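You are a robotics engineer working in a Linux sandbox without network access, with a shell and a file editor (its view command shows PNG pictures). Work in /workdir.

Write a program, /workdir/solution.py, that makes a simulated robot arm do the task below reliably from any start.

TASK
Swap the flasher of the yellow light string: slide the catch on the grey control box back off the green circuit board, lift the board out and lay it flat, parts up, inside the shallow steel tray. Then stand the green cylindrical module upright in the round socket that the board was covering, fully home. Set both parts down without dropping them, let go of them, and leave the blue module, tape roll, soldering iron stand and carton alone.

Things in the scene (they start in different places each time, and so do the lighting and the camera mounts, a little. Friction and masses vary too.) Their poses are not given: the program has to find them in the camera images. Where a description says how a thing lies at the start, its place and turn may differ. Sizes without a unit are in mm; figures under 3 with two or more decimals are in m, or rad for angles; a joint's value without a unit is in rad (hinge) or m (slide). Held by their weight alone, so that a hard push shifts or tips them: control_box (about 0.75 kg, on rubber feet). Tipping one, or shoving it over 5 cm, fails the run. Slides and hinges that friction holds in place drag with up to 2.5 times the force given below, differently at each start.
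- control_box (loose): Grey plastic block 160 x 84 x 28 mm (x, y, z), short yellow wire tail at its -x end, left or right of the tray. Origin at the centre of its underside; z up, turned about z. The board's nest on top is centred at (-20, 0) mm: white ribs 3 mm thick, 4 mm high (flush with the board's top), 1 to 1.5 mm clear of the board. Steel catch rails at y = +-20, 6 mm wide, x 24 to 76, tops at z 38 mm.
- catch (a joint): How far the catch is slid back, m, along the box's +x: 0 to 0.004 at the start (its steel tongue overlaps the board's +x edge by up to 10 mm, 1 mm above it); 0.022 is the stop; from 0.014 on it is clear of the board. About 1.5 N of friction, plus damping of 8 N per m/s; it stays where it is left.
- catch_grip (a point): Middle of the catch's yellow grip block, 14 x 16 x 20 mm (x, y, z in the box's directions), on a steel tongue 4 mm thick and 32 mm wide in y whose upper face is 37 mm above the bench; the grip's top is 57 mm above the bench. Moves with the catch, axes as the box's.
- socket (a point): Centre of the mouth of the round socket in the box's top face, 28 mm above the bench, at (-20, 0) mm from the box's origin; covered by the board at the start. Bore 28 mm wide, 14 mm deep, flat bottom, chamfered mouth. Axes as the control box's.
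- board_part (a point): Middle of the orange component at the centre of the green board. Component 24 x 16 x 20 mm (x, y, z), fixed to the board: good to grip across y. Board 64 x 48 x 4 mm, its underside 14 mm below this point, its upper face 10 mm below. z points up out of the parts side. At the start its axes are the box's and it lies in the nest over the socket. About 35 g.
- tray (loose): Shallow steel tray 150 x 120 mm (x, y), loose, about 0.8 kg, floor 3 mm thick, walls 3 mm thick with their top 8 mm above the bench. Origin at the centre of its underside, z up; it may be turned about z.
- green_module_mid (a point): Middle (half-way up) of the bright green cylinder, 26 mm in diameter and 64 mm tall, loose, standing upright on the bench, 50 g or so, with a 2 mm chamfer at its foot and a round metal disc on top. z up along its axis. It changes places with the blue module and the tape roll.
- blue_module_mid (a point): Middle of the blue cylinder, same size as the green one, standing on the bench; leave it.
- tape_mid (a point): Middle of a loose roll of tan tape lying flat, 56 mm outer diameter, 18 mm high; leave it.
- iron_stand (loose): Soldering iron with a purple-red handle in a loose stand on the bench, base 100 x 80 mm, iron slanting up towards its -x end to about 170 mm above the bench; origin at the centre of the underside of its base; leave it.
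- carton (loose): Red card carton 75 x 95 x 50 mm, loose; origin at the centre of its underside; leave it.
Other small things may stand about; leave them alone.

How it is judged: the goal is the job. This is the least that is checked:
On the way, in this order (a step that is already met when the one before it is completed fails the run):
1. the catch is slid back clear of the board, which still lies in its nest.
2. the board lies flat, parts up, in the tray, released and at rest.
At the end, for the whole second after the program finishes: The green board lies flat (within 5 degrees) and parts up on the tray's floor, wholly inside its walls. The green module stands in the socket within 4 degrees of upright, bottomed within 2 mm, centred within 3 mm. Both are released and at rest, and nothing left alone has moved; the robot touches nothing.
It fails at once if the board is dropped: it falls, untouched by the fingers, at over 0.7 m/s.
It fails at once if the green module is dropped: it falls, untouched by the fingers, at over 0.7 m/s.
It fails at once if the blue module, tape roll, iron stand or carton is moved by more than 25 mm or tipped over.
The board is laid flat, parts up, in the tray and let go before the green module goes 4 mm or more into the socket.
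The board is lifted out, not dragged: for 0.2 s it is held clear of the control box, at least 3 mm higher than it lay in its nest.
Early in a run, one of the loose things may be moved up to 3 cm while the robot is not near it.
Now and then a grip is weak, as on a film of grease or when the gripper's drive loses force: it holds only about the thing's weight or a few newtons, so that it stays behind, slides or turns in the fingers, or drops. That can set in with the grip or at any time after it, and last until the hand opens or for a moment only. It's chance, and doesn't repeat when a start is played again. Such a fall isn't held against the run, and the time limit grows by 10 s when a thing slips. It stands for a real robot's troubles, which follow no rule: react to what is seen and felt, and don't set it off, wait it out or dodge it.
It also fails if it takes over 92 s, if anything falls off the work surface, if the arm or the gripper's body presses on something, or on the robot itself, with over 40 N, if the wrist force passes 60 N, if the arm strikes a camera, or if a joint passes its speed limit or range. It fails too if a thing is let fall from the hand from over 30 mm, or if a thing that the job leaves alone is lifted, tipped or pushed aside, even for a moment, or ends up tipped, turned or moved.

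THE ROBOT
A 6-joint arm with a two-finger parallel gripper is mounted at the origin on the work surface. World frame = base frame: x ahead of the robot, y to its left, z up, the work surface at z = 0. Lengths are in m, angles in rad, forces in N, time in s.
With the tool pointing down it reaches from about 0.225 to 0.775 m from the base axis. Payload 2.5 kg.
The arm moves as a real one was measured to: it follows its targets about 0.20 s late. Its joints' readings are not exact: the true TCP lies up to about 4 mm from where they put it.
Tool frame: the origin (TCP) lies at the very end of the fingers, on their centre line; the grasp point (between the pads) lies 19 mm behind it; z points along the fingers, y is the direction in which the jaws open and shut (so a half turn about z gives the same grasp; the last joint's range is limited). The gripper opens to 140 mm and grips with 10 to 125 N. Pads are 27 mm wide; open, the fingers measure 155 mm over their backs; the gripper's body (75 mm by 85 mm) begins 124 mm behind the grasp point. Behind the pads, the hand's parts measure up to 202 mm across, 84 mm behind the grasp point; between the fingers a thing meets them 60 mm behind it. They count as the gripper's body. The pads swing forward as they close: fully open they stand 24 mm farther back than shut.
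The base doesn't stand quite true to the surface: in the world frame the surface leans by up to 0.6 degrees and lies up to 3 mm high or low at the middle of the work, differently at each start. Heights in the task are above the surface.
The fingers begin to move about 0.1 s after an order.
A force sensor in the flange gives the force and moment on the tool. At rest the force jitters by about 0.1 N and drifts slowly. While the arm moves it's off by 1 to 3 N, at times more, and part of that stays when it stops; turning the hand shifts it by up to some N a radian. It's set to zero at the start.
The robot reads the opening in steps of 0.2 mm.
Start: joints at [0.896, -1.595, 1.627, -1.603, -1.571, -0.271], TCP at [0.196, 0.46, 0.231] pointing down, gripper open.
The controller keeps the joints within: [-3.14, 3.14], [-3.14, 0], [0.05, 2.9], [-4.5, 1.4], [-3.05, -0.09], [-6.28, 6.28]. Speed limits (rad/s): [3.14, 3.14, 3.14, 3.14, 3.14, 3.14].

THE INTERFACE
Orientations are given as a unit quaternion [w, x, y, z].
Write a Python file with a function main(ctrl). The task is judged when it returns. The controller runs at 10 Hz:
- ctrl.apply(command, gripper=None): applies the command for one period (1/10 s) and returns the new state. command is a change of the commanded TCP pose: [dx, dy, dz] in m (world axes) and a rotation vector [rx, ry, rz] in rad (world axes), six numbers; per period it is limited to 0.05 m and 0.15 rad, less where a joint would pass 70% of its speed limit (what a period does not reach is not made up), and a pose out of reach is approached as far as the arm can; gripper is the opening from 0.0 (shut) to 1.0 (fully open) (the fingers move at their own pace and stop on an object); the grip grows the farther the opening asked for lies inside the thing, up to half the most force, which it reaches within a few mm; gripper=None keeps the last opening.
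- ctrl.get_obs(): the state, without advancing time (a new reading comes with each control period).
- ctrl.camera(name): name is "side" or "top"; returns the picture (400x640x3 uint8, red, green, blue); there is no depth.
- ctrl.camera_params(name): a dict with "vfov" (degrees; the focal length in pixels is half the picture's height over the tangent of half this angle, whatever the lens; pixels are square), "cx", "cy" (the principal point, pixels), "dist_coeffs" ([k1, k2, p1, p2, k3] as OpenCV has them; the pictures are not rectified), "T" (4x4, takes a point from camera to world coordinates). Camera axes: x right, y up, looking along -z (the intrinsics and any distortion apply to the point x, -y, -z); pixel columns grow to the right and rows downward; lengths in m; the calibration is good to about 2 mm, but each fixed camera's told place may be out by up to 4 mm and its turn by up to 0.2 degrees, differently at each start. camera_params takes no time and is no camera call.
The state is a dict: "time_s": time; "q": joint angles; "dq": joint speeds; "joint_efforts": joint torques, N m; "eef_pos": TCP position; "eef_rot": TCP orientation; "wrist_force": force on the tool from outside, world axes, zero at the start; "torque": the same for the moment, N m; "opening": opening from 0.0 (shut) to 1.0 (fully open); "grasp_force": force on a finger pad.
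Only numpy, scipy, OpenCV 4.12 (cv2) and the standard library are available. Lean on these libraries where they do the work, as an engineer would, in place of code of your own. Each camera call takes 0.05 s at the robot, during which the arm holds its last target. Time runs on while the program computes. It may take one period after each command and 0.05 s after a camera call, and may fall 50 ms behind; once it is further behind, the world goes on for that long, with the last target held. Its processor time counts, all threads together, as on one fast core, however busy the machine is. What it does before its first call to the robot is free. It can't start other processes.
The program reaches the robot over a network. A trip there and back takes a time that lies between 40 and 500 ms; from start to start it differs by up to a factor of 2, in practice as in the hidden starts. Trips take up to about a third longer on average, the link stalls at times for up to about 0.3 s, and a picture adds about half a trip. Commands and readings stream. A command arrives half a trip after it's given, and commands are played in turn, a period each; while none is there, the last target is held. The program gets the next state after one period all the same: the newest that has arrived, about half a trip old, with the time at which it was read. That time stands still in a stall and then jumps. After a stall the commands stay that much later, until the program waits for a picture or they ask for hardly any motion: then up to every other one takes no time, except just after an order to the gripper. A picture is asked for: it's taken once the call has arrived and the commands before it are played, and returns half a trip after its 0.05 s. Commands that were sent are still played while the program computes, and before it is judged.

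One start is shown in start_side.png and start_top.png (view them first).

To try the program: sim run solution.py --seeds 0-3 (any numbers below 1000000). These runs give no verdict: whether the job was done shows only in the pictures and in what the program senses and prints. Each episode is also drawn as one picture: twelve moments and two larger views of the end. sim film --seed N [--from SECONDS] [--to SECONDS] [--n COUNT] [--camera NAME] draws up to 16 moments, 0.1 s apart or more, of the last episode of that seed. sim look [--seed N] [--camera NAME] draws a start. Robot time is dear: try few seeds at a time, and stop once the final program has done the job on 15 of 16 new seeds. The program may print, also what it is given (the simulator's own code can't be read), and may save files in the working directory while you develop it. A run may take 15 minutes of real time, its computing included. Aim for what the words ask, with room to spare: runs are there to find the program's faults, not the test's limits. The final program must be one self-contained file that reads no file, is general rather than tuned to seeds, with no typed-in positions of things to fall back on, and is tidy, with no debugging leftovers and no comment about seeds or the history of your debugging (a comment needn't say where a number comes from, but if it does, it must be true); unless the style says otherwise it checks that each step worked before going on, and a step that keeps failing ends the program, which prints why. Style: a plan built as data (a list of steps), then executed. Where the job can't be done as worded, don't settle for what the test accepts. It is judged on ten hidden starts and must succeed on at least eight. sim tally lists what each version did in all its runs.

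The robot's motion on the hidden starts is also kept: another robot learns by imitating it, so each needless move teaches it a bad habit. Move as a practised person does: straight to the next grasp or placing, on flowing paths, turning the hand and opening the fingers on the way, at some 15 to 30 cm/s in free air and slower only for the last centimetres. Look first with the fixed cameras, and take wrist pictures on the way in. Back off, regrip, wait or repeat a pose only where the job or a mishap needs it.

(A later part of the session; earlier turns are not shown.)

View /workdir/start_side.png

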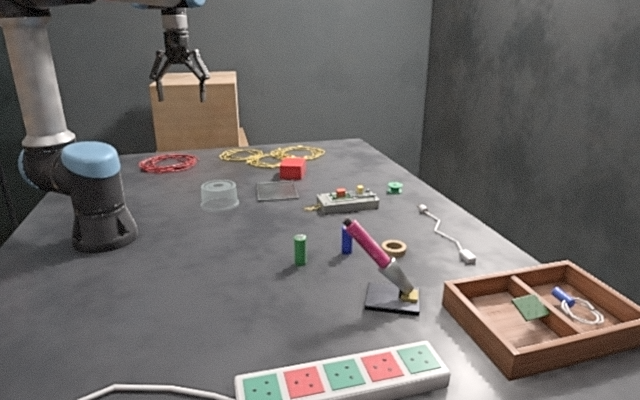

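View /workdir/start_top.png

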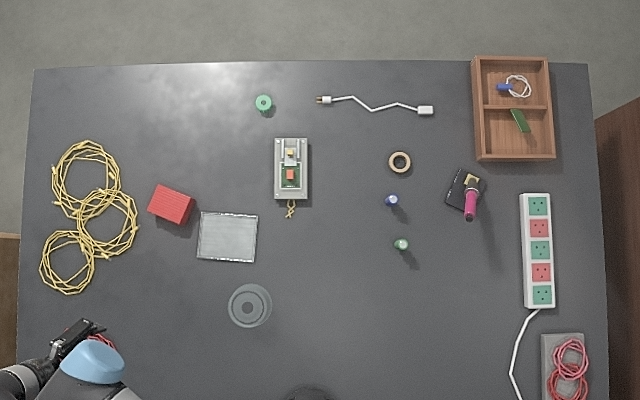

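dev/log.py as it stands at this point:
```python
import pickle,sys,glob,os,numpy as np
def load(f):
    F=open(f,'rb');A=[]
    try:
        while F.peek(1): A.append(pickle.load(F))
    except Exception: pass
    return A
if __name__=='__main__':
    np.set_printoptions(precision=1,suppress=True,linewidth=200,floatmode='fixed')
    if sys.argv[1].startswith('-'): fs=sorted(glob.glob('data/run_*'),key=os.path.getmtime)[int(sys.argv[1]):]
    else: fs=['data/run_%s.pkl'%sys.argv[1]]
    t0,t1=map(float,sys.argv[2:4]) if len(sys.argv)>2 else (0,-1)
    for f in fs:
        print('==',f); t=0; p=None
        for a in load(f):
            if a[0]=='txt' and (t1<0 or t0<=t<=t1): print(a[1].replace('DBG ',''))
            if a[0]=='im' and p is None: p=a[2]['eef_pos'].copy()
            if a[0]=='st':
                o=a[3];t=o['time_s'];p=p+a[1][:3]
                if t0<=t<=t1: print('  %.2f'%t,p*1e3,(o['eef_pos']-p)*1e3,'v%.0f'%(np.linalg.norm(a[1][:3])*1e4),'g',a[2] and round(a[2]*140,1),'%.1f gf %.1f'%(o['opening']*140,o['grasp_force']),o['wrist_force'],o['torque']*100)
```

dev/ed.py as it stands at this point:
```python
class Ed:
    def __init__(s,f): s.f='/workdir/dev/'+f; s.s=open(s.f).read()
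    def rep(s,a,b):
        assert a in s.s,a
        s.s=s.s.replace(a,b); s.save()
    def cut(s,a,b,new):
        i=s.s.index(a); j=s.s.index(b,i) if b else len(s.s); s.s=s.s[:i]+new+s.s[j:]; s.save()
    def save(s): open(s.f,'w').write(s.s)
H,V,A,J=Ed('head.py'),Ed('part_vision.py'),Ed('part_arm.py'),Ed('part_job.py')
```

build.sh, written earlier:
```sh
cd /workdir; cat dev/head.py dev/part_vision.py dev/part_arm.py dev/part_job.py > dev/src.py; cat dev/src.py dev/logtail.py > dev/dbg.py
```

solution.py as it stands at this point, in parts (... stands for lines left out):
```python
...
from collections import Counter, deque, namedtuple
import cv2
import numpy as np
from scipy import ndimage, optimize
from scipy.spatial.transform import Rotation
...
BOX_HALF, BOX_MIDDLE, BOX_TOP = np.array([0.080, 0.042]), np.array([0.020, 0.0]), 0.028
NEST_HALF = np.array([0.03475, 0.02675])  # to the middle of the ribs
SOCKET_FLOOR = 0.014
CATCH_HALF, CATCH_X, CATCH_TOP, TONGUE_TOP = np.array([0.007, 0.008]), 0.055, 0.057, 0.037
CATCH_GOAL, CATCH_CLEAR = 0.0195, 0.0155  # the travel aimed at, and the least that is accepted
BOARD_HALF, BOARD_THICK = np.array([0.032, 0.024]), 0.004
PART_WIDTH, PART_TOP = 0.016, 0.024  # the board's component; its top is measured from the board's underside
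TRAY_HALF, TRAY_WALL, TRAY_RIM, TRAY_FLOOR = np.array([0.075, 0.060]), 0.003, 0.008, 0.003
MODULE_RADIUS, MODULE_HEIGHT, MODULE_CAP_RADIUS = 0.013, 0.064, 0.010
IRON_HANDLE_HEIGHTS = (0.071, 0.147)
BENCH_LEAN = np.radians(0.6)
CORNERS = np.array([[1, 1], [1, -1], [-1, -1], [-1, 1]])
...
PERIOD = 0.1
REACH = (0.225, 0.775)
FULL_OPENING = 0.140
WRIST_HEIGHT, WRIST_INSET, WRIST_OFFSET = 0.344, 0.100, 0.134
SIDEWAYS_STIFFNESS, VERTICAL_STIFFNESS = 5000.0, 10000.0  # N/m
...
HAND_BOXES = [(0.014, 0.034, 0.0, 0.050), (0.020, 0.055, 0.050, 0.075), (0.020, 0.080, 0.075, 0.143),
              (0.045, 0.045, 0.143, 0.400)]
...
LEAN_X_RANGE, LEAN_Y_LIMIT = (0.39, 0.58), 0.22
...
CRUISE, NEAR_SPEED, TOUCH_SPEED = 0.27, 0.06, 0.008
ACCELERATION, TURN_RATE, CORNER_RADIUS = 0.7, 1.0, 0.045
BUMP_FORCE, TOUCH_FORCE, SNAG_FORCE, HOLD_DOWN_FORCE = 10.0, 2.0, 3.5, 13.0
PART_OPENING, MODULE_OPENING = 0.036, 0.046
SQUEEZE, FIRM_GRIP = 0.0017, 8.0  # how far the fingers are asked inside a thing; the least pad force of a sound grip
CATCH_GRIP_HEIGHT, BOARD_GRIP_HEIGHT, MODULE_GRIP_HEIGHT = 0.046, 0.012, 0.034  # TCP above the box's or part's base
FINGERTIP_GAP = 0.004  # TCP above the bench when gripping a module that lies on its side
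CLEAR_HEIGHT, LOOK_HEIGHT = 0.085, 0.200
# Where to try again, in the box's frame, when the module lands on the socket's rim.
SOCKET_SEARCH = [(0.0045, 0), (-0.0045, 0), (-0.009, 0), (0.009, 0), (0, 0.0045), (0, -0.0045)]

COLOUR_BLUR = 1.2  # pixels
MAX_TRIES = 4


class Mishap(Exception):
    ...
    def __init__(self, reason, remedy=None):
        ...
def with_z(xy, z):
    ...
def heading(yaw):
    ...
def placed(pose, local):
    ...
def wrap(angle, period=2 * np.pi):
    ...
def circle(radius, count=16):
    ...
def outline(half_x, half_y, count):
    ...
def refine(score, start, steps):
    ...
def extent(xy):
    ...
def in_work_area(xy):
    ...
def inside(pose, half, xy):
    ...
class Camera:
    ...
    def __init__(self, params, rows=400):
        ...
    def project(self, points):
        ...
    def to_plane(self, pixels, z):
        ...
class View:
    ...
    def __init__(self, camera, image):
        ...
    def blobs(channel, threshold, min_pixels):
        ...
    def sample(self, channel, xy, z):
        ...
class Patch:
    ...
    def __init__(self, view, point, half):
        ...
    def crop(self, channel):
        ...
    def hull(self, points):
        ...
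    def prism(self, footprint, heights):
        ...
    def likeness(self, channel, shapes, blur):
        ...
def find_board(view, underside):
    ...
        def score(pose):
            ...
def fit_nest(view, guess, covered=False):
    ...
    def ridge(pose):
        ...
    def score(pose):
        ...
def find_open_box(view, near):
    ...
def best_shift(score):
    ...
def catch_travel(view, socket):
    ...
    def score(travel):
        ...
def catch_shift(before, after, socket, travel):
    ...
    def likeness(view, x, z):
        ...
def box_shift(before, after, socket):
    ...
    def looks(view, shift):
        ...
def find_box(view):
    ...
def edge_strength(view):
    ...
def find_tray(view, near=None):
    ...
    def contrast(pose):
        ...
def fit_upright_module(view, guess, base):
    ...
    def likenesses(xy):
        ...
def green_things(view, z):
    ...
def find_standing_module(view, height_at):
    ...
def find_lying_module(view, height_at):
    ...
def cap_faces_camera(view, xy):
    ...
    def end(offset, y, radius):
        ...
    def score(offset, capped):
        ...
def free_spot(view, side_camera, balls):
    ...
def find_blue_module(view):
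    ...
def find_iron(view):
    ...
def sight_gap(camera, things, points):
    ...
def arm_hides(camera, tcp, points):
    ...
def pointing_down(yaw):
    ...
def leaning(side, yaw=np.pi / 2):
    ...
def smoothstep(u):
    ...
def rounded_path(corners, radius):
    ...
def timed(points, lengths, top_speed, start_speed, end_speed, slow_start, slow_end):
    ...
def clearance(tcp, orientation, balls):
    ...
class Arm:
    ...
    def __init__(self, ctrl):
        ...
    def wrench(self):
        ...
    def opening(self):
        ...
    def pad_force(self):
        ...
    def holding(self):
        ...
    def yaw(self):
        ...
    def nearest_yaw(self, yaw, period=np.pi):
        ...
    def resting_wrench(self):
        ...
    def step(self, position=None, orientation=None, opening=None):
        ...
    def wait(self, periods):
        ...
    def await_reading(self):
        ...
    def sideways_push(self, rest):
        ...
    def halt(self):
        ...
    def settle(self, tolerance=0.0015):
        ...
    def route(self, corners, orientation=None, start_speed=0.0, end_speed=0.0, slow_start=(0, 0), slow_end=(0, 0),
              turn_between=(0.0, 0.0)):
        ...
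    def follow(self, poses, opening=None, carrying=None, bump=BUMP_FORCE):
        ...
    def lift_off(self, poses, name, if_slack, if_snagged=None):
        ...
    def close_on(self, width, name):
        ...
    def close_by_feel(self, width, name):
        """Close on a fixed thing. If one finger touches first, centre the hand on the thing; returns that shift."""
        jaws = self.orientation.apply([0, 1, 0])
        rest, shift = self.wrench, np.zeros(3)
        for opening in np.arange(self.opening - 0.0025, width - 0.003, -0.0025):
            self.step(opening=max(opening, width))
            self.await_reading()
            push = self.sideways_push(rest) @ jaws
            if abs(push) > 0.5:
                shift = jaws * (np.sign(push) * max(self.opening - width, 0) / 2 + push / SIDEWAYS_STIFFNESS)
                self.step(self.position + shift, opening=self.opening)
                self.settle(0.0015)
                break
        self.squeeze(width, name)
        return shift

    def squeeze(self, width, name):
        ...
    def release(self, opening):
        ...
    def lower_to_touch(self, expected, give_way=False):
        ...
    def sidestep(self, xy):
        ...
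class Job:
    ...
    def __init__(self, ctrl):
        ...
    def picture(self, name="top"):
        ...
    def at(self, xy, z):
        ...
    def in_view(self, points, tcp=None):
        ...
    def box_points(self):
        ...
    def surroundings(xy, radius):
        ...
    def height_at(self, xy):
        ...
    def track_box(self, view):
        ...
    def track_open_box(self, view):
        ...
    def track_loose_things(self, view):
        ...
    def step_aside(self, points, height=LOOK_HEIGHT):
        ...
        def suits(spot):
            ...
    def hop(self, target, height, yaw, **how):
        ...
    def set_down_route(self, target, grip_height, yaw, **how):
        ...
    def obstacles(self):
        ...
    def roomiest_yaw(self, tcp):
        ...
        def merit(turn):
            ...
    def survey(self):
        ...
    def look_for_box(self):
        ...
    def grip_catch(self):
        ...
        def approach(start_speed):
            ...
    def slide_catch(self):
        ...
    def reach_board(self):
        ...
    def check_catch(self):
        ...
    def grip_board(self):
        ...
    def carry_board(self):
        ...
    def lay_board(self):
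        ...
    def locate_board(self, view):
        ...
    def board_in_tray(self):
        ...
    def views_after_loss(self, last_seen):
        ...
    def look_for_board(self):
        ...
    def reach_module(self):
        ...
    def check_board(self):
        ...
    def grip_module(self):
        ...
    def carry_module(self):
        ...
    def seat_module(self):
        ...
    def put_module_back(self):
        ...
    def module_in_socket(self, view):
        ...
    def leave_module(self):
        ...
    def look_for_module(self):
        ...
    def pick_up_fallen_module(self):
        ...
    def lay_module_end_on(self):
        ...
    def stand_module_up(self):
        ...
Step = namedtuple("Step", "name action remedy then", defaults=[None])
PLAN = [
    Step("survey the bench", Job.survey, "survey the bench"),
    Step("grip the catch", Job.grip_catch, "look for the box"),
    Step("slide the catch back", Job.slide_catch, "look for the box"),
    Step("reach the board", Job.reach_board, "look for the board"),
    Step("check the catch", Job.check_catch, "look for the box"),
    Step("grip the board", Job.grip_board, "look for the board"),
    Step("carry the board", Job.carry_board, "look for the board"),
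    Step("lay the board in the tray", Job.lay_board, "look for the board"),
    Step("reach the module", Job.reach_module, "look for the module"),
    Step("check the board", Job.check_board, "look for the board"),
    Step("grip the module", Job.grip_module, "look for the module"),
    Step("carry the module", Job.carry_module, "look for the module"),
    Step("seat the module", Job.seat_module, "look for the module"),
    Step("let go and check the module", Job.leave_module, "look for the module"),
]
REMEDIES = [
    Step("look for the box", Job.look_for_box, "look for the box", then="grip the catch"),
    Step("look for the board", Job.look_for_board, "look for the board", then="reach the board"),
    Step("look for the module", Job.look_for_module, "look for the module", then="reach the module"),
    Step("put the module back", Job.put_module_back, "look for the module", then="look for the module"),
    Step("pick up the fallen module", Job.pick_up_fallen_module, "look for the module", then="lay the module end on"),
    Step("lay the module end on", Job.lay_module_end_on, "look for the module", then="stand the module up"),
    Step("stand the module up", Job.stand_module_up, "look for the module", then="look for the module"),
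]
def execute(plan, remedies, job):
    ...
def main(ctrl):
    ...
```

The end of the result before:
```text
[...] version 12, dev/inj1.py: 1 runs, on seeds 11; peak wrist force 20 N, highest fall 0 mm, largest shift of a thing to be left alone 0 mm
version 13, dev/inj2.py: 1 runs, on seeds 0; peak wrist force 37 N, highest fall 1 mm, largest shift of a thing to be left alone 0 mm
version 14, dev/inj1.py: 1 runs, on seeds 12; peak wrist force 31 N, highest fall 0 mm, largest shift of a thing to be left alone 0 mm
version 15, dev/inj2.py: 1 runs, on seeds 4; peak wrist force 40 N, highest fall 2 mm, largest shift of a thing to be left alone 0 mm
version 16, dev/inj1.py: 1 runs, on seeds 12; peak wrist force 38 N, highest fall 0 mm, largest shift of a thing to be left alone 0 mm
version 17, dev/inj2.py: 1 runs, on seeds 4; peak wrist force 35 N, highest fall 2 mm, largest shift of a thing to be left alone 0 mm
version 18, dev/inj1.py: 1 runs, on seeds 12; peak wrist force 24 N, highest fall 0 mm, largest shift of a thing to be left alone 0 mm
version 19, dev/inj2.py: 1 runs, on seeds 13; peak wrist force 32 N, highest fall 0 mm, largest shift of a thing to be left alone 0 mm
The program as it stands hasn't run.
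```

```bash
cd /workdir; python3 dev/log.py 4134242 3.5 8.5;  python3 dev/log.py 4421363 3.7 7.5; grep -a -c . /dev/null; for i in $(ls -t data/run_* | head -30); do python3 - "$i" <<'E'
import sys; sys.path.insert(0,'dev')
from log import load
A=load(sys.argv[1]); T=[a[1].replace('DBG ','').strip() for a in A if a[0]=='txt']
print(sys.argv[1],[t for t in T if t.startswith(('box [','offset'))][0:1],[t for t in T if t.startswith('offset')], [t for t in T if t.startswith('seat T')][-1:], [t for t in T if t.startswith('feel')][-1:])
E
done
```

```text
== data/run_4134242.pkl
  3.50 [504.1 269.8  46.0] [-0.4  0.3 15.6] v0 g None 36.0 gf 0.0 [0.3 2.2 0.3] [-11.1   0.6   2.8]
  3.60 [504.1 269.8  46.0] [-0.2  0.1  9.0] v0 g None 36.0 gf 0.0 [ 0.9  2.2 -0.1] [-10.8   2.4   2.8]
  3.69 [504.1 269.8  46.0] [-0.0  0.1  4.5] v0 g None 36.0 gf 0.0 [ 1.4  1.9 -0.1] [-7.8  3.2  1.5]
  3.79 [504.1 269.8  46.0] [-0.1  0.0  1.7] v0 g None 36.0 gf 0.0 [ 0.5  2.0 -0.2] [-9.9  3.2  2.0]
  3.89 [504.1 269.8  46.0] [-0.1  0.0  0.6] v0 g None 36.0 gf 0.0 [ 0.9  2.1 -0.0] [-9.9  3.7  2.4]
  3.99 [504.1 269.8  46.0] [-0.0 -0.0  0.2] v0 g 33.5 36.0 gf 0.0 [ 0.9  2.3 -0.0] [-11.1   2.4   2.9]
feel 36.0 0.02
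  4.10 [504.1 269.8  46.0] [-0.0 -0.0  0.1] v0 g 31.0 36.0 gf 0.0 [0.7 2.4 0.2] [-10.9   2.3   2.9]
feel 36.0 0.02
  4.19 [504.1 269.8  46.0] [-0.0 -0.0  0.0] v0 g 28.5 33.4 gf 0.0 [0.7 2.2 0.1] [-10.4   1.4   3.1]
feel 33.4 -0.00
  4.28 [504.1 269.8  46.0] [-0.0  0.0  0.0] v0 g 26.0 31.0 gf 0.0 [ 0.5  2.2 -0.1] [-11.2   2.4   2.8]
feel 31.0 0.03
  4.39 [504.1 269.8  46.0] [-0.0  0.0  0.0] v0 g 23.5 28.5 gf 0.0 [0.8 2.3 0.1] [-10.3   2.0   2.8]
feel 28.5 -0.00
  4.50 [504.1 269.8  46.0] [0.0 0.0 0.0] v0 g 21.0 26.1 gf 0.0 [0.6 2.5 0.1] [-10.2   1.8   3.0]
feel 26.1 -0.01
  4.58 [504.1 269.8  46.0] [-0.0  0.0  0.0] v0 g 18.5 23.5 gf 0.0 [ 1.0  2.2 -0.0] [-10.9   1.8   2.9]
feel 23.5 0.01
  4.69 [504.1 269.8  46.0] [-0.0  0.0  0.0] v0 g 16.0 21.1 gf 0.0 [0.7 2.3 0.2] [-10.6   2.3   3.2]
feel 21.1 0.01
  4.80 [504.1 269.8  46.0] [-0.0  0.0  0.0] v0 g 16.0 18.5 gf 0.0 [ 0.7  2.4 -0.0] [-11.0   2.5   3.2]
feel 18.5 0.02
  4.88 [504.1 269.8  46.0] [-0.1 -0.3 -0.0] v0 g 14.3 16.1 gf 1.2 [-0.6  0.1  1.4] [-87.7  37.8   3.3]
  4.99 [504.1 269.8  46.0] [-0.1 -0.3 -0.0] v0 g 14.3 16.1 gf 1.2 [-0.5 -0.1  1.4] [-86.4  37.5   3.8]
  5.10 [504.1 269.8  46.0] [-0.0 -0.3  0.0] v0 g 14.3 14.9 gf 17.0 [-1.0 -0.6  2.4] [-99.1  58.5   3.6]
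offset [0. 0.]
5.1 slide the catch back
  5.19 [504.1 269.8  44.7] [-0.0 -0.3  1.4] v13 g None 14.9 gf 17.0 [-1.1 -0.5  2.4] [-98.3  57.2   3.7]
  5.30 [506.1 269.2  44.7] [-2.1  0.3  1.3] v21 g None 14.9 gf 17.0 [-1.3 -0.5  3.3] [-103.6   66.1    4.0]
  5.39 [509.0 268.4  44.7] [-4.8  1.2  1.1] v30 g None 14.9 gf 17.6 [-3.8 -1.1  9.1] [-122.3  155.5    4.6]
  5.49 [511.9 267.6  44.7] [-6.7  1.7  0.9] v30 g None 14.9 gf 17.9 [-4.5 -2.0 12.8] [-153.2  171.9    4.9]
  5.60 [514.7 266.7  44.7] [-7.5  2.0  0.9] v30 g None 14.9 gf 18.0 [-4.4 -2.6 13.8] [-166.5  177.8    4.4]
  5.70 [517.6 265.9  44.7] [-7.9  2.1  0.9] v30 g None 14.9 gf 18.0 [-4.2 -2.6 14.0] [-178.5  182.0    6.6]
  5.79 [520.5 265.1  44.7] [-8.2  2.2  0.9] v30 g None 14.9 gf 18.1 [-4.3 -2.6 15.0] [-180.8  182.4    5.4]
  5.89 [522.5 264.5  44.7] [-7.4  1.9  0.9] v21 g None 14.9 gf 18.1 [-4.2 -3.1 15.3] [-186.1  184.7    6.3]
  6.00 [522.5 264.5  44.7] [-4.4  1.0  0.9] v0 g None 14.9 gf 18.1 [-4.4 -3.0 15.6] [-189.9  183.9    6.2]
  6.09 [522.5 264.5  44.7] [-2.1  0.3  1.0] v0 g None 14.9 gf 18.1 [-4.0 -3.2 16.2] [-191.7  182.3    4.6]
  6.19 [522.5 264.5  44.7] [-0.6 -0.1  1.0] v0 g None 14.9 gf 18.1 [-4.2 -2.8 16.0] [-191.8  178.2    7.7]
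  6.29 [522.5 264.5  46.0] [ 0.1 -0.3 -0.3] v13 g None 14.9 gf 18.1 [-4.5 -3.0 15.9] [-188.6  177.7    5.6]
  6.39 [522.5 264.5  46.0] [ 0.3 -0.4 -0.3] v0 g 36.0 14.9 gf 18.1 [-4.0 -3.1 15.2] [-184.6  175.8    4.4]
  6.49 [522.5 264.5  46.0] [ 0.2 -0.4 -0.0] v0 g 36.0 14.9 gf 17.6 [-2.7 -2.5  9.6] [-162.6  133.5    5.2]
  6.60 [522.5 264.5  46.0] [ 0.0 -0.0 -0.2] v0 g 36.0 34.4 gf 0.0 [0.7 2.0 0.0] [-7.6  2.9  2.0]
6.6 reach the board
  6.69 [519.5 265.4  46.5] [ 3.1 -0.9 -0.6] v32 g 36.0 36.0 gf 0.0 [0.9 1.9 0.3] [-9.7  3.1  1.8]
  6.79 [510.3 268.0  48.1] [12.1 -3.5 -2.1] v96 g None 36.0 gf 0.0 [1.0 2.2 0.0] [-9.6 -0.2  2.3]
  6.89 [495.1 272.5  50.7] [26.0 -7.6 -4.5] v161 g None 36.0 gf 0.0 [ 1.6  2.0 -0.2] [-12.7  -4.3   2.7]
  6.98 [475.8 278.1  51.0] [ 41.2 -12.1  -4.1] v201 g None 36.0 gf 0.0 [2.4 2.4 0.1] [-14.6  -5.8   1.0]
  7.03 [461.9 282.2  46.1] [ 51.9 -15.2   1.4] v153 g None 36.0 gf 0.0 [1.9 2.0 0.0] [-12.9  -5.9   1.6]
  7.20 [453.7 284.6  41.5] [ 37.7 -10.7   8.4] v96 g None 36.0 gf 0.0 [0.5 1.9 1.2] [-10.4   4.1   1.7]
  7.29 [451.0 285.4  40.0] [26.6 -7.4  8.8] v32 g None 36.0 gf 0.0 [0.1 2.1 0.3] [-7.8 10.0  1.4]
7.3 check the catch
catch_shift -0.0102 0.0034 0.78 0.0208 0.75
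box_shift 0.0 0.98
7.5 grip the board
standing 0.94
t=7.6 tray [0.5691 0.0184 2.3448] 1.0 module [ 0.4884 -0.2005  0.    ] True
  7.79 [451.0 285.4  40.0] [ 0.3 -0.1  0.1] v0 g None 36.0 gf 0.0 [1.2 2.1 0.3] [-9.1  3.9  2.5]
  7.89 [451.0 285.4  40.0] [0.1 0.0 0.1] v0 g 30.0 36.0 gf 0.0 [ 1.1  2.1 -0.0] [-8.9  4.6  1.1]
  7.99 [451.0 285.4  40.0] [0.1 0.0 0.1] v0 g 24.0 30.4 gf 0.0 [1.1 1.9 0.3] [-9.0  4.2  0.6]
  8.09 [451.0 285.4  40.0] [0.0 0.0 0.0] v0 g 18.0 24.7 gf 0.0 [1.0 2.0 0.2] [-8.7  4.2  1.0]
  8.19 [451.0 285.4  40.0] [-0.0 -0.0  0.0] v0 g 14.3 18.7 gf 0.0 [0.9 2.2 0.2] [-9.7  3.4  1.0]
  8.30 [451.0 285.4  40.0] [0.0 0.0 0.1] v0 g 14.3 14.9 gf 17.3 [0.8 1.8 1.5] [-9.3 10.2  1.3]
8.3 carry the board
  8.39 [451.0 285.4  41.0] [ 0.1  0.0 -0.9] v10 g None 14.9 gf 17.9 [1.1 1.8 1.4] [-8.0  9.3  1.9]
  8.49 [451.0 285.4  42.9] [-0.0 -0.0 -2.8] v20 g None 14.9 gf 17.8 [ 1.0  2.2 -0.3] [-9.2  3.2  1.7]
== data/run_4421363.pkl
  3.70 [692.0 176.4  46.0] [-0.1  0.0  6.3] v0 g None 36.0 gf 0.0 [ 1.6  2.5 -0.7] [-0.9 -1.6 -5.6]
  3.80 [692.0 176.4  46.0] [-0.1 -0.0  2.5] v0 g None 36.0 gf 0.0 [2.0 2.5 0.1] [-0.1 -0.2 -5.5]
  3.90 [692.0 176.4  46.0] [-0.1 -0.0  0.9] v0 g None 36.0 gf 0.0 [1.9 2.5 0.0] [-1.2 -1.3 -5.6]
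  4.01 [692.0 176.4  46.0] [-0.0 -0.0  0.3] v0 g 33.5 36.0 gf 0.0 [1.9 2.7 0.1] [-0.6 -0.0 -5.3]
feel 36.0 -0.03
  4.11 [692.0 176.4  46.0] [ 0.0 -0.0  0.1] v0 g 31.0 33.6 gf 0.0 [1.8 2.8 0.1] [-0.0 -0.5 -6.2]
feel 33.6 -0.04
  4.20 [692.0 176.4  46.0] [ 0.0 -0.0  0.0] v0 g 28.5 31.2 gf 0.0 [1.8 2.7 0.1] [-0.4 -0.4 -5.6]
feel 31.2 -0.03
  4.29 [692.0 176.4  46.0] [ 0.0  0.0 -0.0] v0 g 26.0 28.9 gf 0.0 [1.9 2.8 0.1] [-0.0  0.4 -5.2]
feel 28.9 -0.05
  4.41 [692.0 176.4  46.0] [0.0 0.0 0.0] v0 g 23.5 26.1 gf 0.0 [1.8 2.7 0.3] [-1.7 -0.9 -6.7]
feel 26.1 0.01
  4.51 [692.0 176.4  46.0] [ 0.0 -0.0 -0.0] v0 g 21.0 23.7 gf 0.0 [1.9 2.7 0.4] [-0.2  0.1 -5.4]
feel 23.7 -0.04
  4.60 [692.0 176.4  46.0] [ 0.0 -0.0 -0.0] v0 g 18.5 21.1 gf 0.0 [2.0 2.8 0.2] [-1.2 -0.4 -5.6]
feel 21.1 -0.01
  4.71 [692.0 176.4  46.0] [ 0.0 -0.0 -0.1] v0 g 16.0 18.5 gf 0.0 [1.8 2.8 0.4] [-0.3 -0.5 -6.3]
feel 18.5 -0.03
  4.81 [692.0 176.4  46.0] [ 0.1 -0.3 -0.0] v0 g 16.0 16.1 gf 0.9 [2.5 0.6 0.1] [-63.2 -18.1  -4.3]
feel 16.1 1.87
  4.90 [692.1 176.0  46.0] [0.0 0.1 0.0] v4 g 16.1 16.1 gf 0.9 [2.7 1.0 0.2] [-56.6 -18.4  -6.0]
  5.01 [692.1 176.0  46.0] [-0.0  0.1 -0.0] v0 g 14.3 16.1 gf 0.5 [2.2 1.6 0.4] [-34.0 -12.1  -5.6]
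  5.10 [692.1 176.0  46.0] [ 0.0 -0.0  0.0] v0 g 14.3 14.9 gf 16.8 [1.6 2.0 1.5] [-22.8  14.4  -5.6]
offset [ 0.0001 -0.0004]
5.1 slide the catch back
  5.21 [692.1 176.0  44.7] [ 0.0 -0.1  1.4] v13 g None 14.9 gf 17.1 [1.5 2.5 1.6] [-11.1  10.4  -5.6]
  5.31 [693.9 176.5  44.7] [-1.8 -0.6  1.2] v19 g None 14.9 gf 17.4 [0.6 2.4 4.7] [-14.7  59.0  -7.2]
  5.40 [696.6 177.3  44.7] [-3.9 -1.2  1.1] v28 g None 14.9 gf 17.7 [-0.2  2.4  7.9] [-3.9 70.7 -7.6]
  5.50 [699.2 178.1  44.7] [-5.2 -1.6  1.0] v28 g None 14.9 gf 17.8 [-0.2  2.8  8.7] [ 7.6 78.5 -7.8]
  5.60 [701.9 179.0  44.7] [-5.7 -1.8  1.0] v28 g None 14.9 gf 17.8 [-0.2  2.8  9.1] [ 8.5 79.4 -6.7]
  5.71 [704.5 179.8  44.7] [-5.8 -1.8  1.0] v28 g None 14.9 gf 17.8 [-0.1  2.8  9.0] [ 8.8 79.5 -7.5]
  5.80 [706.4 180.3  44.7] [-5.2 -1.6  1.0] v19 g None 14.9 gf 17.8 [-0.3  3.0  9.3] [ 8.3 79.1 -7.9]
  5.91 [706.4 180.3  44.7] [-2.5 -0.8  1.0] v0 g None 14.9 gf 17.9 [-0.8  3.2  9.6] [ 7.7 76.8 -8.3]
  6.01 [706.4 180.3  44.7] [-0.8 -0.3  1.0] v0 g None 14.9 gf 17.9 [-0.1  3.2  9.4] [ 8.4 74.4 -7.9]
  6.10 [706.4 180.3  46.0] [-0.1 -0.1 -0.3] v13 g None 14.9 gf 17.9 [-0.1  3.1  9.4] [ 8.0 71.9 -8.0]
  6.21 [706.4 180.3  46.0] [ 0.1  0.0 -0.2] v0 g 36.0 14.9 gf 17.6 [0.1 2.9 6.5] [ 1.6 63.6 -8.1]
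  6.30 [706.4 180.3  46.0] [ 0.0  0.0 -0.2] v0 g 36.0 22.9 gf 0.0 [1.9 3.1 0.0] [-1.2 -0.9 -7.0]
  6.40 [706.4 180.3  46.0] [-0.0 -0.0 -0.2] v0 g 36.0 36.0 gf 0.0 [1.9 2.8 0.4] [-0.5 -0.6 -7.1]
6.4 reach the board
  6.51 [703.3 179.4  46.6] [ 3.0  0.9 -0.6] v32 g 36.0 36.0 gf 0.0 [1.9 2.8 0.4] [ 0.2 -1.6 -7.3]
  6.61 [694.2 176.6  48.2] [11.4  3.4 -2.1] v96 g None 36.0 gf 0.0 [2.2 2.9 0.1] [ 1.4 -6.2 -6.5]
  6.70 [679.0 172.0  50.7] [23.7  7.3 -4.3] v161 g None 36.0 gf 0.0 [ 2.6  2.9 -0.3] [ 2.1 -8.7 -5.3]
  6.78 [659.8 166.1  51.0] [37.1 11.3 -3.5] v201 g None 36.0 gf 0.0 [ 3.3  2.6 -0.3] [  2.7 -10.0  -5.2]
  6.78 [646.0 161.8  46.2] [51.0 15.5  1.4] v153 g None 36.0 gf 0.0 [ 3.3  2.6 -0.3] [  2.7 -10.0  -5.2]
  7.00 [637.9 159.3  41.6] [32.5  9.8  9.0] v96 g None 36.0 gf 0.0 [1.8 2.0 0.0] [-5.4 12.0 -4.7]
  7.10 [635.1 158.5  40.0] [26.4  7.9 10.1] v32 g None 36.0 gf 0.0 [ 2.6  2.7 -0.2] [ 0.3 -6.4 -6.2]
7.1 check the catch
catch_shift -0.0057 0.0023 0.97 0.0151 0.96
box_shift 0.0 0.95
7.3 grip the board
standing 0.95
t=7.5 tray [ 0.5117 -0.0396  2.3653] 0.66 module [ 0.5626 -0.3062  0.    ] True
0
data/run_4421363.pkl ['box [0.635  0.1589 0.2975] 0.004562500000000001'] ['offset [ 0.0001 -0.0004]'] ['seat True 0.0012210198669779376 17.532832324504852 [-0.0043 -0.0013]'] ['feel 16.1 1.87']
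data/run_4134242.pkl ['box [0.451  0.2855 5.9988] 0.0004375'] ['offset [0. 0.]'] ['seat True -0.0021434157156204336 17.8608787804842 [-0.0019 -0.0028]'] ['feel 18.5 0.02']
data/run_4095891.pkl ['box [0.6205 0.0515 5.8994] 0.002'] ['offset [0.0011 0.0027]'] ['seat True -2.3763020585196304e-05 18.94212344661355'] ['feel 21.1 -2.03']
data/run_4170013.pkl ['box [0.5139 0.0058 5.8462] 0.0036875'] ['offset [-0.001  -0.0021]'] ['seat True -0.0005138919335913733 18.975443355739117'] ['feel 19.1 -3.73']
data/run_4040239.pkl ['box [0.4993 0.0847 5.8584] 0.0035625'] ['offset [0.0019 0.0043]'] ['seat True -0.002033010869641541 6.380865499377251'] ['feel 24.1 3.15']
data/run_3934438.pkl ['box [0.4262 0.269  6.0383] 0.0008125000000000001'] ['offset [0.0007 0.0028]'] ['seat True 0.0027662576862276245 17.922158874571323'] ['feel 21.3 -1.38']
data/run_4457182.pkl ['box [ 0.6439 -0.0622  5.9652] 0.0022500000000000003'] ['offset [0. 0.]', 'offset [0.0005 0.0014]'] ['seat True 0.0004961955178081345 18.399593699723482'] ['feel 18.5 -1.22']
data/run_4180206.pkl ['box [0.631  0.1232 0.2489] 0.002875'] ['offset [0. 0.]'] ['seat True -0.0012742923218013805 18.352112844586372'] ['feel 16.5 0.02']
data/run_4369308.pkl ['box [0.5801 0.1048 0.2575] 0.001'] ['offset [-0.0004  0.0016]'] ['seat True -8.82664102169195e-05 19.35891129076481'] ['feel 18.5 -2.24']
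data/run_4109007.pkl ['box [0.5522 0.2065 6.0809] 0.00175'] ['offset [0. 0.]'] ['seat True 0.004733620256727418 17.979852743446827'] ['feel 18.5 0.01']
data/run_4473475.pkl ['box [ 0.4729 -0.0758  6.1711] 0.0039375'] ['offset [0.0002 0.0019]'] ['seat True -7.823502241317837e-05 22.05374076962471'] ['feel 18.7 -2.87']
data/run_4092958.pkl ['box [0.569  0.1097 0.351 ] 0.0023125000000000003'] ['offset [0. 0.]'] ['seat True 0.01620969263278664 22.15091273188591'] ['feel 21.1 0.01']
data/run_4118341.pkl ['box [0.6084 0.2367 0.4035] 0.003'] ['offset [ 0.0026 -0.0061]'] ['seat True -0.0005065592924714535 22.85248015075922'] ['feel 28.7 1.66']
data/run_4126132.pkl ['box [0.5875 0.2502 0.0702] 0.0029375'] ['offset [-0.0002  0.0031]'] ['seat True 0.0024429704243835865 21.7608455568552'] ['feel 21.3 -2.21']
```

```bash
cd /workdir/dev; python3 - <<'E'
from ed import *
A.rep("""        for opening in np.arange(self.opening - 0.0025, width - 0.003, -0.0025):
""","""        for opening in np.arange(self.opening - 0.0025, width - 0.012, -0.0025):
""")
A.rep("""                self.settle(0.0015)
                break
        self.squeeze""","""                self.settle()
                break
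            if self.opening < width + 0.0004:
                break
        self.squeeze""")
H.rep("[(0.0045, 0), (-0.0045, 0), (-0.009, 0), (0.009, 0), (0, 0.0045), (0, -0.0045)]","[(0.0045, 0), (-0.0045, 0), (0, 0.0045), (0, -0.0045), (-0.009, 0), (0.009, 0)]")
E
cd ..; sh dev/build.sh; grep -n DBG solution.py; awk 'length>120' solution.py; python3 -m pyflakes solution.py; for c in $(grep -oE '\b[A-Z][A-Z_]{3,}\b' solution.py | sort -u); do n=$(grep -oE "\b$c\b" solution.py | wc -l); [ $n -lt 2 ] && echo unused $c; done; grep -n '^def \|^class \|    def ' solution.py | sed -E 's/.*(def|class) (\w+).*/\2/' | while read f; do n=$(grep -oE "\b$f\b" solution.py | wc -l); [ $n -lt 2 ] && echo unused $f; done; cat dev/part_vision.py
```

```text
unused INTER_AREA
unused LINE_AA
unused TM_CCORR
unused main
# ---------------------------------------------------------------- geometry

def with_z(xy, z):
    xy = np.asarray(xy, float)
    return np.concatenate([xy, np.broadcast_to(z, xy.shape[:-1])[..., None]], axis=-1)


def heading(yaw):
    return np.array([np.cos(yaw), np.sin(yaw)])


def placed(pose, local):
    """World x, y of points given in the frame pose = (x, y, yaw)."""
    c, s = heading(pose[2])
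    return np.asarray(pose[:2]) + np.asarray(local) @ np.array([[c, s], [-s, c]])


def wrap(angle, period=2 * np.pi):
    return (angle + period / 2) % period - period / 2


def circle(radius, count=16):
    return radius * heading(np.linspace(0, 2 * np.pi, count, endpoint=False)).T


def outline(half_x, half_y, count):
    """Points along a rectangle's +x, -x, +y and -y sides, and their outward normals: each (4, count, 2)."""
    t, one = np.linspace(-0.85, 0.85, count), np.ones(count)
    points = np.array([np.c_[one, t], np.c_[-one, t], np.c_[t, one], np.c_[t, -one]]) * [half_x, half_y]
    normals = np.array([[1, 0], [-1, 0], [0, 1], [0, -1]])[:, None] * one[:, None]
    return points, normals


def refine(score, start, steps):
    """The nearby maximum of score, and its value."""
    start, steps = np.asarray(start, float), np.asarray(steps, float)
    n = len(start)
    best = optimize.minimize(lambda u: -score(start + u * steps), np.zeros(n), method="Nelder-Mead",
                             options=dict(initial_simplex=np.r_[np.zeros((1, n)), np.eye(n)], xatol=0.05, fatol=np.inf))
    return start + best.x * steps, -best.fun


def extent(xy):
    """Centre, length, width and direction of the evenly filled rectangle that spreads as these points do."""
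    variances, axes = np.linalg.eigh(np.cov(xy.T))
    width, length = np.sqrt(12 * np.maximum(variances, 0))
    return xy.mean(0), length, width, np.arctan2(axes[1, 1], axes[0, 1])


def in_work_area(xy):
    return xy[0] > 0 and REACH[0] < np.hypot(*xy[:2]) < REACH[1] + 0.03


def inside(pose, half, xy):
    """Whether all the points lie in the rectangle of that pose and half size."""
    return bool(np.all(np.abs(placed([0, 0, -pose[2]], xy - pose[:2])) < half))


# ---------------------------------------------------------------- vision

class Camera:
    """A calibrated camera: world points to pixels and back."""

    def __init__(self, params, rows=400):
        f = rows / 2 / np.tan(np.radians(params["vfov"]) / 2)
        self.K = np.array([[f, 0, params["cx"]], [0, f, params["cy"]], [0, 0, 1]])
        self.dist = np.asarray(params["dist_coeffs"], float)
        T = np.asarray(params["T"], float)
        self.R = (T[:3, :3] * [1, -1, -1]).T
        self.centre = T[:3, 3]
        self.rvec = cv2.Rodrigues(self.R)[0]

    def project(self, points):
        points = np.asarray(points, float)
        uv = cv2.projectPoints(points.reshape(-1, 3), self.rvec, -self.R @ self.centre, self.K, self.dist)[0]
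        return uv.reshape(points.shape[:-1] + (2,))

    def to_plane(self, pixels, z):
        """World x, y of the pixels, taken to show things at height z."""
        pixels = np.asarray(pixels, float)
        u = cv2.undistortPoints(pixels.reshape(-1, 1, 2), self.K, self.dist).reshape(-1, 2)
        rays = np.c_[u, np.ones(len(u))] @ self.R
        return (self.centre[:2] + rays[:, :2] * (z - self.centre[2]) / rays[:, 2:]).reshape(pixels.shape)


class View:
    """One picture, white-balanced on the grey bench, as brightness and colour channels."""

    def __init__(self, camera, image):
        self.camera = camera
        bench = image[100:300:4, 120:520:4].reshape(-1, 3) + 1.0
        rgb = (image / np.median(bench / bench.mean(1, keepdims=True), axis=0)).astype(np.float32)
        r, g, b = cv2.split(rgb)
        self.grey = cv2.cvtColor(rgb, cv2.COLOR_RGB2GRAY)
        self.green = g - np.maximum(r, b)
        self.blue = b - np.maximum(r, g)
        self.yellow = np.minimum(r, g) - b
        self.purple = np.minimum(r, b) - g
        hsv = cv2.cvtColor(cv2.convertScaleAbs(rgb), cv2.COLOR_RGB2HSV)
        self.orange = cv2.inRange(hsv, (2, 80, 110), (16, 255, 255))

    @staticmethod
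    def blobs(channel, threshold, min_pixels):
        """The pixels (column, row) of each patch where the channel passes the threshold."""
        mask = (cv2.GaussianBlur(channel, (0, 0), 0.7) > threshold).astype(np.uint8)
        count, labels, stats, _ = cv2.connectedComponentsWithStats(mask)
        for i in range(1, count):
            x, y, w, h, area = stats[i]
            if area >= min_pixels:
                yield np.argwhere(labels[y:y + h, x:x + w] == i)[:, ::-1] + [x, y]

    def sample(self, channel, xy, z):
        """The channel's values at world points xy, at height z."""
        uv = self.camera.project(with_z(xy, z))
        return ndimage.map_coordinates(channel, [uv[..., 1], uv[..., 0]], order=1, mode="nearest")


class Patch:
    """A small square of a view round a world point, to compare with drawn shapes."""

    def __init__(self, view, point, half):
        self.camera, self.size = view.camera, 2 * half + 1
        self.corner = np.rint(view.camera.project(point)).astype(int) - half

    def crop(self, channel):
        return cv2.getRectSubPix(channel, (self.size,) * 2, tuple(self.corner + (self.size - 1) / 2))

    def hull(self, points):
        """How much of each pixel the convex body with these corners covers."""
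        fine, shift = 4, 4
        uv = self.camera.project(points).reshape(-1, 2) - self.corner
        hull = cv2.convexHull(np.rint(((uv + 0.5) * fine - 0.5) * 2 ** shift).astype(np.int32))
        canvas = cv2.fillConvexPoly(np.zeros((self.size * fine,) * 2, np.uint8), hull, 255, cv2.LINE_AA, shift)
        return cv2.resize(canvas, (self.size,) * 2, interpolation=cv2.INTER_AREA).astype(np.float32) / 255

    def prism(self, footprint, heights):
        return self.hull([with_z(footprint, z) for z in heights])

    def likeness(self, channel, shapes, blur):
        """Correlation of the channel with the best-fitting positive mix of the shapes."""
        seen = self.crop(channel).ravel().astype(float)
        drawn = np.array([cv2.GaussianBlur(shape, (0, 0), blur).ravel() for shape in shapes], float).T
        seen, drawn = seen - seen.mean(), drawn - drawn.mean(0)
        return np.sqrt(max(0, 1 - optimize.nnls(drawn, seen)[1] ** 2 / (seen @ seen + 1e-9)))


def find_board(view, underside):
    """Pose of the board (its yaw up to a half turn): an orange block with green all round it."""
    points, normals = outline(*BOARD_HALF, 9)
    for pixels in view.blobs(view.orange, 127, 25):
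        centre, length, _, _ = extent(view.camera.to_plane(pixels, underside + PART_TOP - 0.004))
        if length > 0.042 or not in_work_area(centre):
            continue
        if np.mean(view.sample(view.green, centre + circle(0.020), underside + BOARD_THICK) > 6) < 0.55:
            continue

        def score(pose):
            inner, outer = view.sample(view.green, placed(pose, [points - 0.004 * normals, points + 0.004 * normals]),
                                       underside + BOARD_THICK)
            return np.mean(np.clip(inner, 0, 20) - np.clip(outer, 0, 20))

        yaw = max(np.arange(0, np.pi, 0.1), key=lambda a: score([*centre, a]))
        return np.r_[centre, refine(lambda a: score([*centre, a[0]]), [yaw], [0.05])[0]]
    return None


def fit_nest(view, guess, covered=False):
    """Pose of the socket, from the nest's white ribs and the box's rim, and how well the ribs show.
    If covered, the rib under the catch is left out."""
    ribs, rib_normals = outline(*NEST_HALF, 14)
    rim, rim_normals = outline(*BOX_HALF, 14)
    rim = rim + BOX_MIDDLE
    rib_probes = np.array([ribs, ribs + 0.004 * rib_normals, ribs - 0.004 * rib_normals])[:, int(covered):]
    rim_probes = np.array([rim - 0.002 * rim_normals, rim + 0.002 * rim_normals])

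    def ridge(pose):
        on, outer, inner = view.sample(view.grey, placed(pose, rib_probes), BOX_TOP + BOARD_THICK)
        return np.mean(np.tanh((on - outer) / 60) + 0.3 * np.tanh((on - inner) / 60))

    def score(pose):
        inner, outer = view.sample(view.grey, placed(pose, rim_probes), BOX_TOP)
        return ridge(pose) + 0.7 * np.mean(np.tanh((inner - outer) / 100))

    pose, _ = refine(score, guess, [0.0015, 0.0015, 0.04])
    return pose, ridge(pose)


def find_open_box(view, near):
    """As fit_nest, for a box that may have been moved by some centimetres: also tries from the socket's dark bore."""
    steps = np.arange(-0.036, 0.037, 0.002)
    centres = near[:2] + np.stack(np.meshgrid(steps, steps), -1).reshape(-1, 1, 2)
    bore, surround = (view.sample(view.grey, centres + circle(r, 12), BOX_TOP) for r in (0.0115, 0.0185))
    darkest = centres[np.argmax(np.tanh((surround - bore) / 30).mean(1)), 0]
    print('DBG bore',darkest-near[:2])
    return max((fit_nest(view, [*xy, near[2]]) for xy in (near[:2], darkest)), key=lambda fit: fit[1])


def best_shift(score):
    """The shift within the catch's range that scores best, and its score."""
    (shift,), quality = refine(lambda s: score(s[0]), [max(np.arange(0, 0.025, 0.003), key=score)], [0.002])
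    return shift, quality


def catch_travel(view, socket):
    """How far the catch is slid back, or None if its yellow grip doesn't show whole."""
    patch = Patch(view, [*placed(socket, [CATCH_X + 0.011, 0]), CATCH_TOP], 11)

    def score(travel):
        grip = placed(socket, CORNERS * CATCH_HALF + [CATCH_X + travel, 0])
        top = patch.prism(grip, [CATCH_TOP])
        return patch.likeness(view.yellow, [top, patch.prism(grip, [TONGUE_TOP, CATCH_TOP])], COLOUR_BLUR)

    travel, quality = best_shift(score)
    return travel if quality > 0.8 and patch.crop(view.yellow).max() > 25 else None


def catch_shift(before, after, socket, travel):
    """How far the catch, which stood at travel, has slid between two side views, or None if it doesn't show."""
    patch = Patch(after, [*placed(socket, [CATCH_X + 0.011, 0]), CATCH_TOP - 0.010], 11)

    def likeness(view, x, z):
        grip = placed(socket, CORNERS * CATCH_HALF + [CATCH_X + x, 0])
        return patch.likeness(view.yellow, [patch.prism(grip, [TONGUE_TOP + z, CATCH_TOP + z])], COLOUR_BLUR)

    # The first view fixes where this camera sees the grip, which takes out its calibration error.
    (x, z), quality = refine(lambda p: likeness(before, *p), [travel, 0], [0.003, 0.003])
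    shift, quality_after = best_shift(lambda s: likeness(after, x + s, z))
    print('DBG catch_shift', round(x-travel,4), round(z,4), round(quality,2), round(shift,4), round(quality_after,2))
    return shift if min(quality, quality_after) > 0.75 else None


def box_shift(before, after, socket):
    """How far the box was dragged along with the catch between two side views, going by its wire end."""
    xs, ys = np.meshgrid(np.arange(-0.095, -0.050, 0.002), np.linspace(-1, 1, 15) * BOX_HALF[1])
    end = np.stack([xs, ys], -1)

    def looks(view, shift):
        seen = np.array([view.sample(channel, placed(socket, end + [shift, 0]), BOX_TOP / 2)
                         for channel in (view.grey, view.yellow)])
        return np.diff(seen, axis=-1).ravel()

    reference = looks(before, 0)
    shift, quality = best_shift(lambda s: np.corrcoef(reference, looks(after, s))[0, 1])
    print('DBG box_shift',round(shift,4),round(quality,2))
    return shift if quality > 0.5 else 0.0


def find_box(view):
    """Pose of the socket (x towards the catch) with the board in its nest."""
    board = find_board(view, BOX_TOP)
    if board is None:
        return None
    fits = [fit_nest(view, board + [0, 0, turn], covered=True) for turn in (0, np.pi)]
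    fits = [(quality, pose) for pose, quality in fits if quality > 0.3 and catch_travel(view, pose) is not None]
    return max(fits, key=lambda fit: fit[0])[1] if fits else None


def edge_strength(view):
    """Gradient strength that saturates, so that faint edges count nearly as much as strong ones."""
    smooth = np.log(cv2.GaussianBlur(view.grey, (0, 0), 0.6) + 20)
    strength = np.hypot(cv2.Sobel(smooth, cv2.CV_32F, 1, 0), cv2.Sobel(smooth, cv2.CV_32F, 0, 1))
    return np.tanh(cv2.GaussianBlur(strength, (0, 0), 0.8) / 0.5)


def find_tray(view, near=None):
    """Pose of the tray and the share of its rim that shows: a rectangle of edges round a plain floor.
    With near, only that pose's surroundings are searched."""
    edges, cell = edge_strength(view), 0.004
    if near is None:
        centre, half, yaws = np.array([np.mean(REACH), 0]), np.array([0.36, 0.60]), np.arange(0, np.pi, 0.07)
    else:
        centre, half, yaws = near[:2], np.array([0.14, 0.14]), near[2] + np.arange(-4, 5) * 0.07
    grid = centre + np.stack(np.meshgrid(*(np.arange(-h, h, cell) for h in half), indexing="ij"), -1)
    plan = view.sample(edges, grid, TRAY_RIM)
    rim, normals = outline(*(TRAY_HALF - TRAY_WALL / 2), 24)
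    probes = np.array([rim, rim - 0.013 * normals, rim + 0.013 * normals])
    weights = np.array([1.0, -0.6, -0.4])
    reach = int(0.105 / cell)
    best = (-np.inf, None)
    for yaw in yaws:
        kernel = np.zeros((2 * reach + 1,) * 2, np.float32)
        for cells, weight in zip(np.rint(placed([0, 0, yaw], probes) / cell).astype(int) + reach, weights):
            np.add.at(kernel, (cells[..., 0], cells[..., 1]), weight)
        match = cv2.matchTemplate(plan, kernel, cv2.TM_CCORR)
        i, j = np.unravel_index(match.argmax(), match.shape)
        if match[i, j] > best[0]:
            best = (match[i, j], [*grid[i + reach, j + reach], yaw])

    def contrast(pose):
        return np.tensordot(weights, view.sample(edges, placed(pose, probes), TRAY_RIM), 1)

    pose, _ = refine(lambda p: contrast(p).mean(), best[1], [0.002, 0.002, 0.03])
    return pose, np.mean(contrast(pose) > 0.25)


def fit_upright_module(view, guess, base):
    """Position of a green module standing at height base, by its side and cap, and how well the green matches."""
    patch = Patch(view, [*guess, base + MODULE_HEIGHT / 2], 12)
    top = base + MODULE_HEIGHT

    def likenesses(xy):
        body = patch.prism(xy + circle(MODULE_RADIUS), [base, top])
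        face = patch.prism(xy + circle(MODULE_RADIUS), [top])
        cap = patch.prism(xy + circle(MODULE_CAP_RADIUS), [top])
        return (patch.likeness(view.green, [body - face, face - cap], COLOUR_BLUR),
                patch.likeness(view.grey, [cap, face, 1 - body], 0.5))

    xy, _ = refine(lambda p: sum(likenesses(p)), guess, [0.002, 0.002])
    return xy, likenesses(xy)[0]


def green_things(view, z):
    """Centre, width, length and direction of each green patch in the work area, taken to be at height z."""
    for pixels in view.blobs(view.green, 6, 30):
        centre, sides, degrees = cv2.minAreaRect(view.camera.to_plane(pixels, z).astype(np.float32))
        if in_work_area(centre):
            yield np.array(centre), min(sides), max(sides), np.radians(degrees + 90 * (sides[1] > sides[0]))


def find_standing_module(view, height_at):
    """Position of the upright green module's foot (x, y, z); height_at(xy) gives the height of what it stands on."""
    fits = []
    for centre, width, length, _ in green_things(view, MODULE_HEIGHT / 2):
        if 0.018 < width < 0.044 and length < 0.066:
            base = height_at(centre)
            guess = view.camera.to_plane(view.camera.project([*centre, MODULE_HEIGHT / 2]), base + MODULE_HEIGHT / 2)
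            xy, quality = fit_upright_module(view, guess, base)
            fits.append((quality, np.r_[xy, base]))
    quality, foot = max(fits, key=lambda fit: fit[0], default=(0, None))
    print('DBG standing',round(quality,2))
    return foot if quality > 0.78 else None


def find_lying_module(view, height_at):
    """Pose of the green module lying on its side (its yaw up to a half turn)."""
    for centre, *_ in green_things(view, MODULE_RADIUS):
        things = green_things(view, height_at(centre) + MODULE_RADIUS)
        centre, width, length, yaw = min(things, key=lambda thing: np.linalg.norm(thing[0] - centre))
        if 0.026 < width < 0.046 and 0.062 < length < 0.090:
            return np.r_[centre, yaw]
    return None


def cap_faces_camera(view, xy):
    """Whether the module, lying along y at xy, shows the side camera its cap rather than its green foot."""
    patch = Patch(view, [*xy, MODULE_RADIUS], 16)

    def end(offset, y, radius):
        x, z = (circle(radius) + offset).T
        return np.c_[xy[0] + x, np.full_like(x, xy[1] + y), MODULE_RADIUS + z]

    def score(offset, capped):
        body = patch.hull([end(offset, y, MODULE_RADIUS) for y in (-MODULE_HEIGHT / 2, MODULE_HEIGHT / 2)])
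        cap = patch.hull(end(offset, -MODULE_HEIGHT / 2, MODULE_CAP_RADIUS))
        return patch.likeness(view.green, [body - capped * cap], COLOUR_BLUR)

    plain, capped = (refine(lambda offset: score(offset, c), [0, 0], [0.004, 0.004])[1] for c in (0, 1))
    print('DBG cap',plain,capped)
    # A drawing with a cap also fits a foot nearly as well, so the cap has to win clearly.
    return capped > plain + 0.04


def free_spot(view, side_camera, balls):
    """The most open patch of bench on which the hand can lean either way along y, in the side camera's sight."""
    cell = 0.005
    grid = np.stack(np.meshgrid(np.arange(0.2, 0.8, cell), np.arange(-0.45, 0.45, cell), indexing="ij"), -1)
    room = ndimage.distance_transform_edt(view.sample(edge_strength(view), grid, 0.0) < 0.5) * cell
    x, y = grid[..., 0], grid[..., 1]
    usable = (x > LEAN_X_RANGE[0]) & (x < LEAN_X_RANGE[1]) & (np.abs(y) < LEAN_Y_LIMIT)
    spots = grid[usable][np.argsort(-room[usable])]
    for spot in spots[::3]:
        foot = np.r_[spot, MODULE_RADIUS]
        if (sight_gap(side_camera, balls[:, :3], foot).min() > 0.040
                and all(clearance(foot, leaning(side), balls) > 0.030 for side in (-1, 1))):
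            print('DBG spot',spot,room[usable][np.all(grid[usable]==spot,1)])
            return spot
    return None


def find_blue_module(view):
    """Balls (x, y, z, radius) that cover the blue module."""
    for pixels in sorted(view.blobs(view.blue, 10, 30), key=len, reverse=True):
        centre, length, width, _ = extent(view.camera.to_plane(pixels, MODULE_HEIGHT / 2))
        if in_work_area(centre) and width > 0.022 and length < 0.065:
            return np.array([[*centre, z, MODULE_RADIUS + 0.002] for z in (0.015, 0.035, 0.055)])
    return None


def find_iron(view):
    """Balls (x, y, z, radius) that cover the soldering iron, which slants up from its brass holder."""
    handles = [p for p in view.blobs(view.purple, 12, 120) if view.camera.to_plane(p.mean(0), 0.1)[0] > REACH[0]]
    if not handles:
        return None
    middle, length, _, direction = extent(max(handles, key=len).astype(float))
    ends = middle + np.outer([-0.5, 0.5], length * heading(direction))
    along = np.linspace(-0.7, 1.2, 12)[:, None]
    lines = []
    for pixels in (ends, ends[::-1]):
        low, high = (np.r_[view.camera.to_plane(p, z), z] for p, z in zip(pixels, IRON_HANDLE_HEIGHTS))
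        lines.append(low + along * (high - low))
    line = max(lines, key=lambda l: view.sample(view.yellow, l[0, :2] + circle(0.012), l[0, 2]).mean())
    return np.c_[line, np.full(len(line), 0.018)]


def sight_gap(camera, things, points):
    """The distance of each of the things from the camera's line of sight to each of the points."""
    rays = np.reshape(points, (-1, 3)) - camera.centre
    rays = rays / np.linalg.norm(rays, axis=1, keepdims=True)
    return np.linalg.norm(np.cross((things - camera.centre)[:, None], rays), axis=-1)


def arm_hides(camera, tcp, points):
    """Whether the arm, with the hand pointing down at tcp, hides any of the points from the camera."""
    swing = np.arctan2(tcp[1], tcp[0]) - np.arcsin(WRIST_OFFSET / np.hypot(*tcp[:2]))
    outward, left, up = np.r_[heading(swing), 0], np.r_[heading(swing + np.pi / 2), 0], np.array([0, 0, 1.0])
    wrist = tcp + WRIST_HEIGHT * up
    knuckle = wrist - WRIST_INSET * outward
    forearm = knuckle - WRIST_OFFSET * left
    limbs = [(tcp, tcp + 0.06 * up, 0.035),
             (tcp + 0.10 * up, tcp + 0.12 * up, 0.065),
             (tcp + 0.14 * up, wrist + 0.05 * up, 0.045),
             (wrist, knuckle, 0.045),
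             (knuckle + 0.01 * left, forearm - 0.02 * left, 0.050),
             (forearm, forearm - 0.38 * outward + 0.10 * up, 0.045)]
    return any(sight_gap(camera, np.linspace(a, b, 10), points).min() < radius for a, b, radius in limbs)
```

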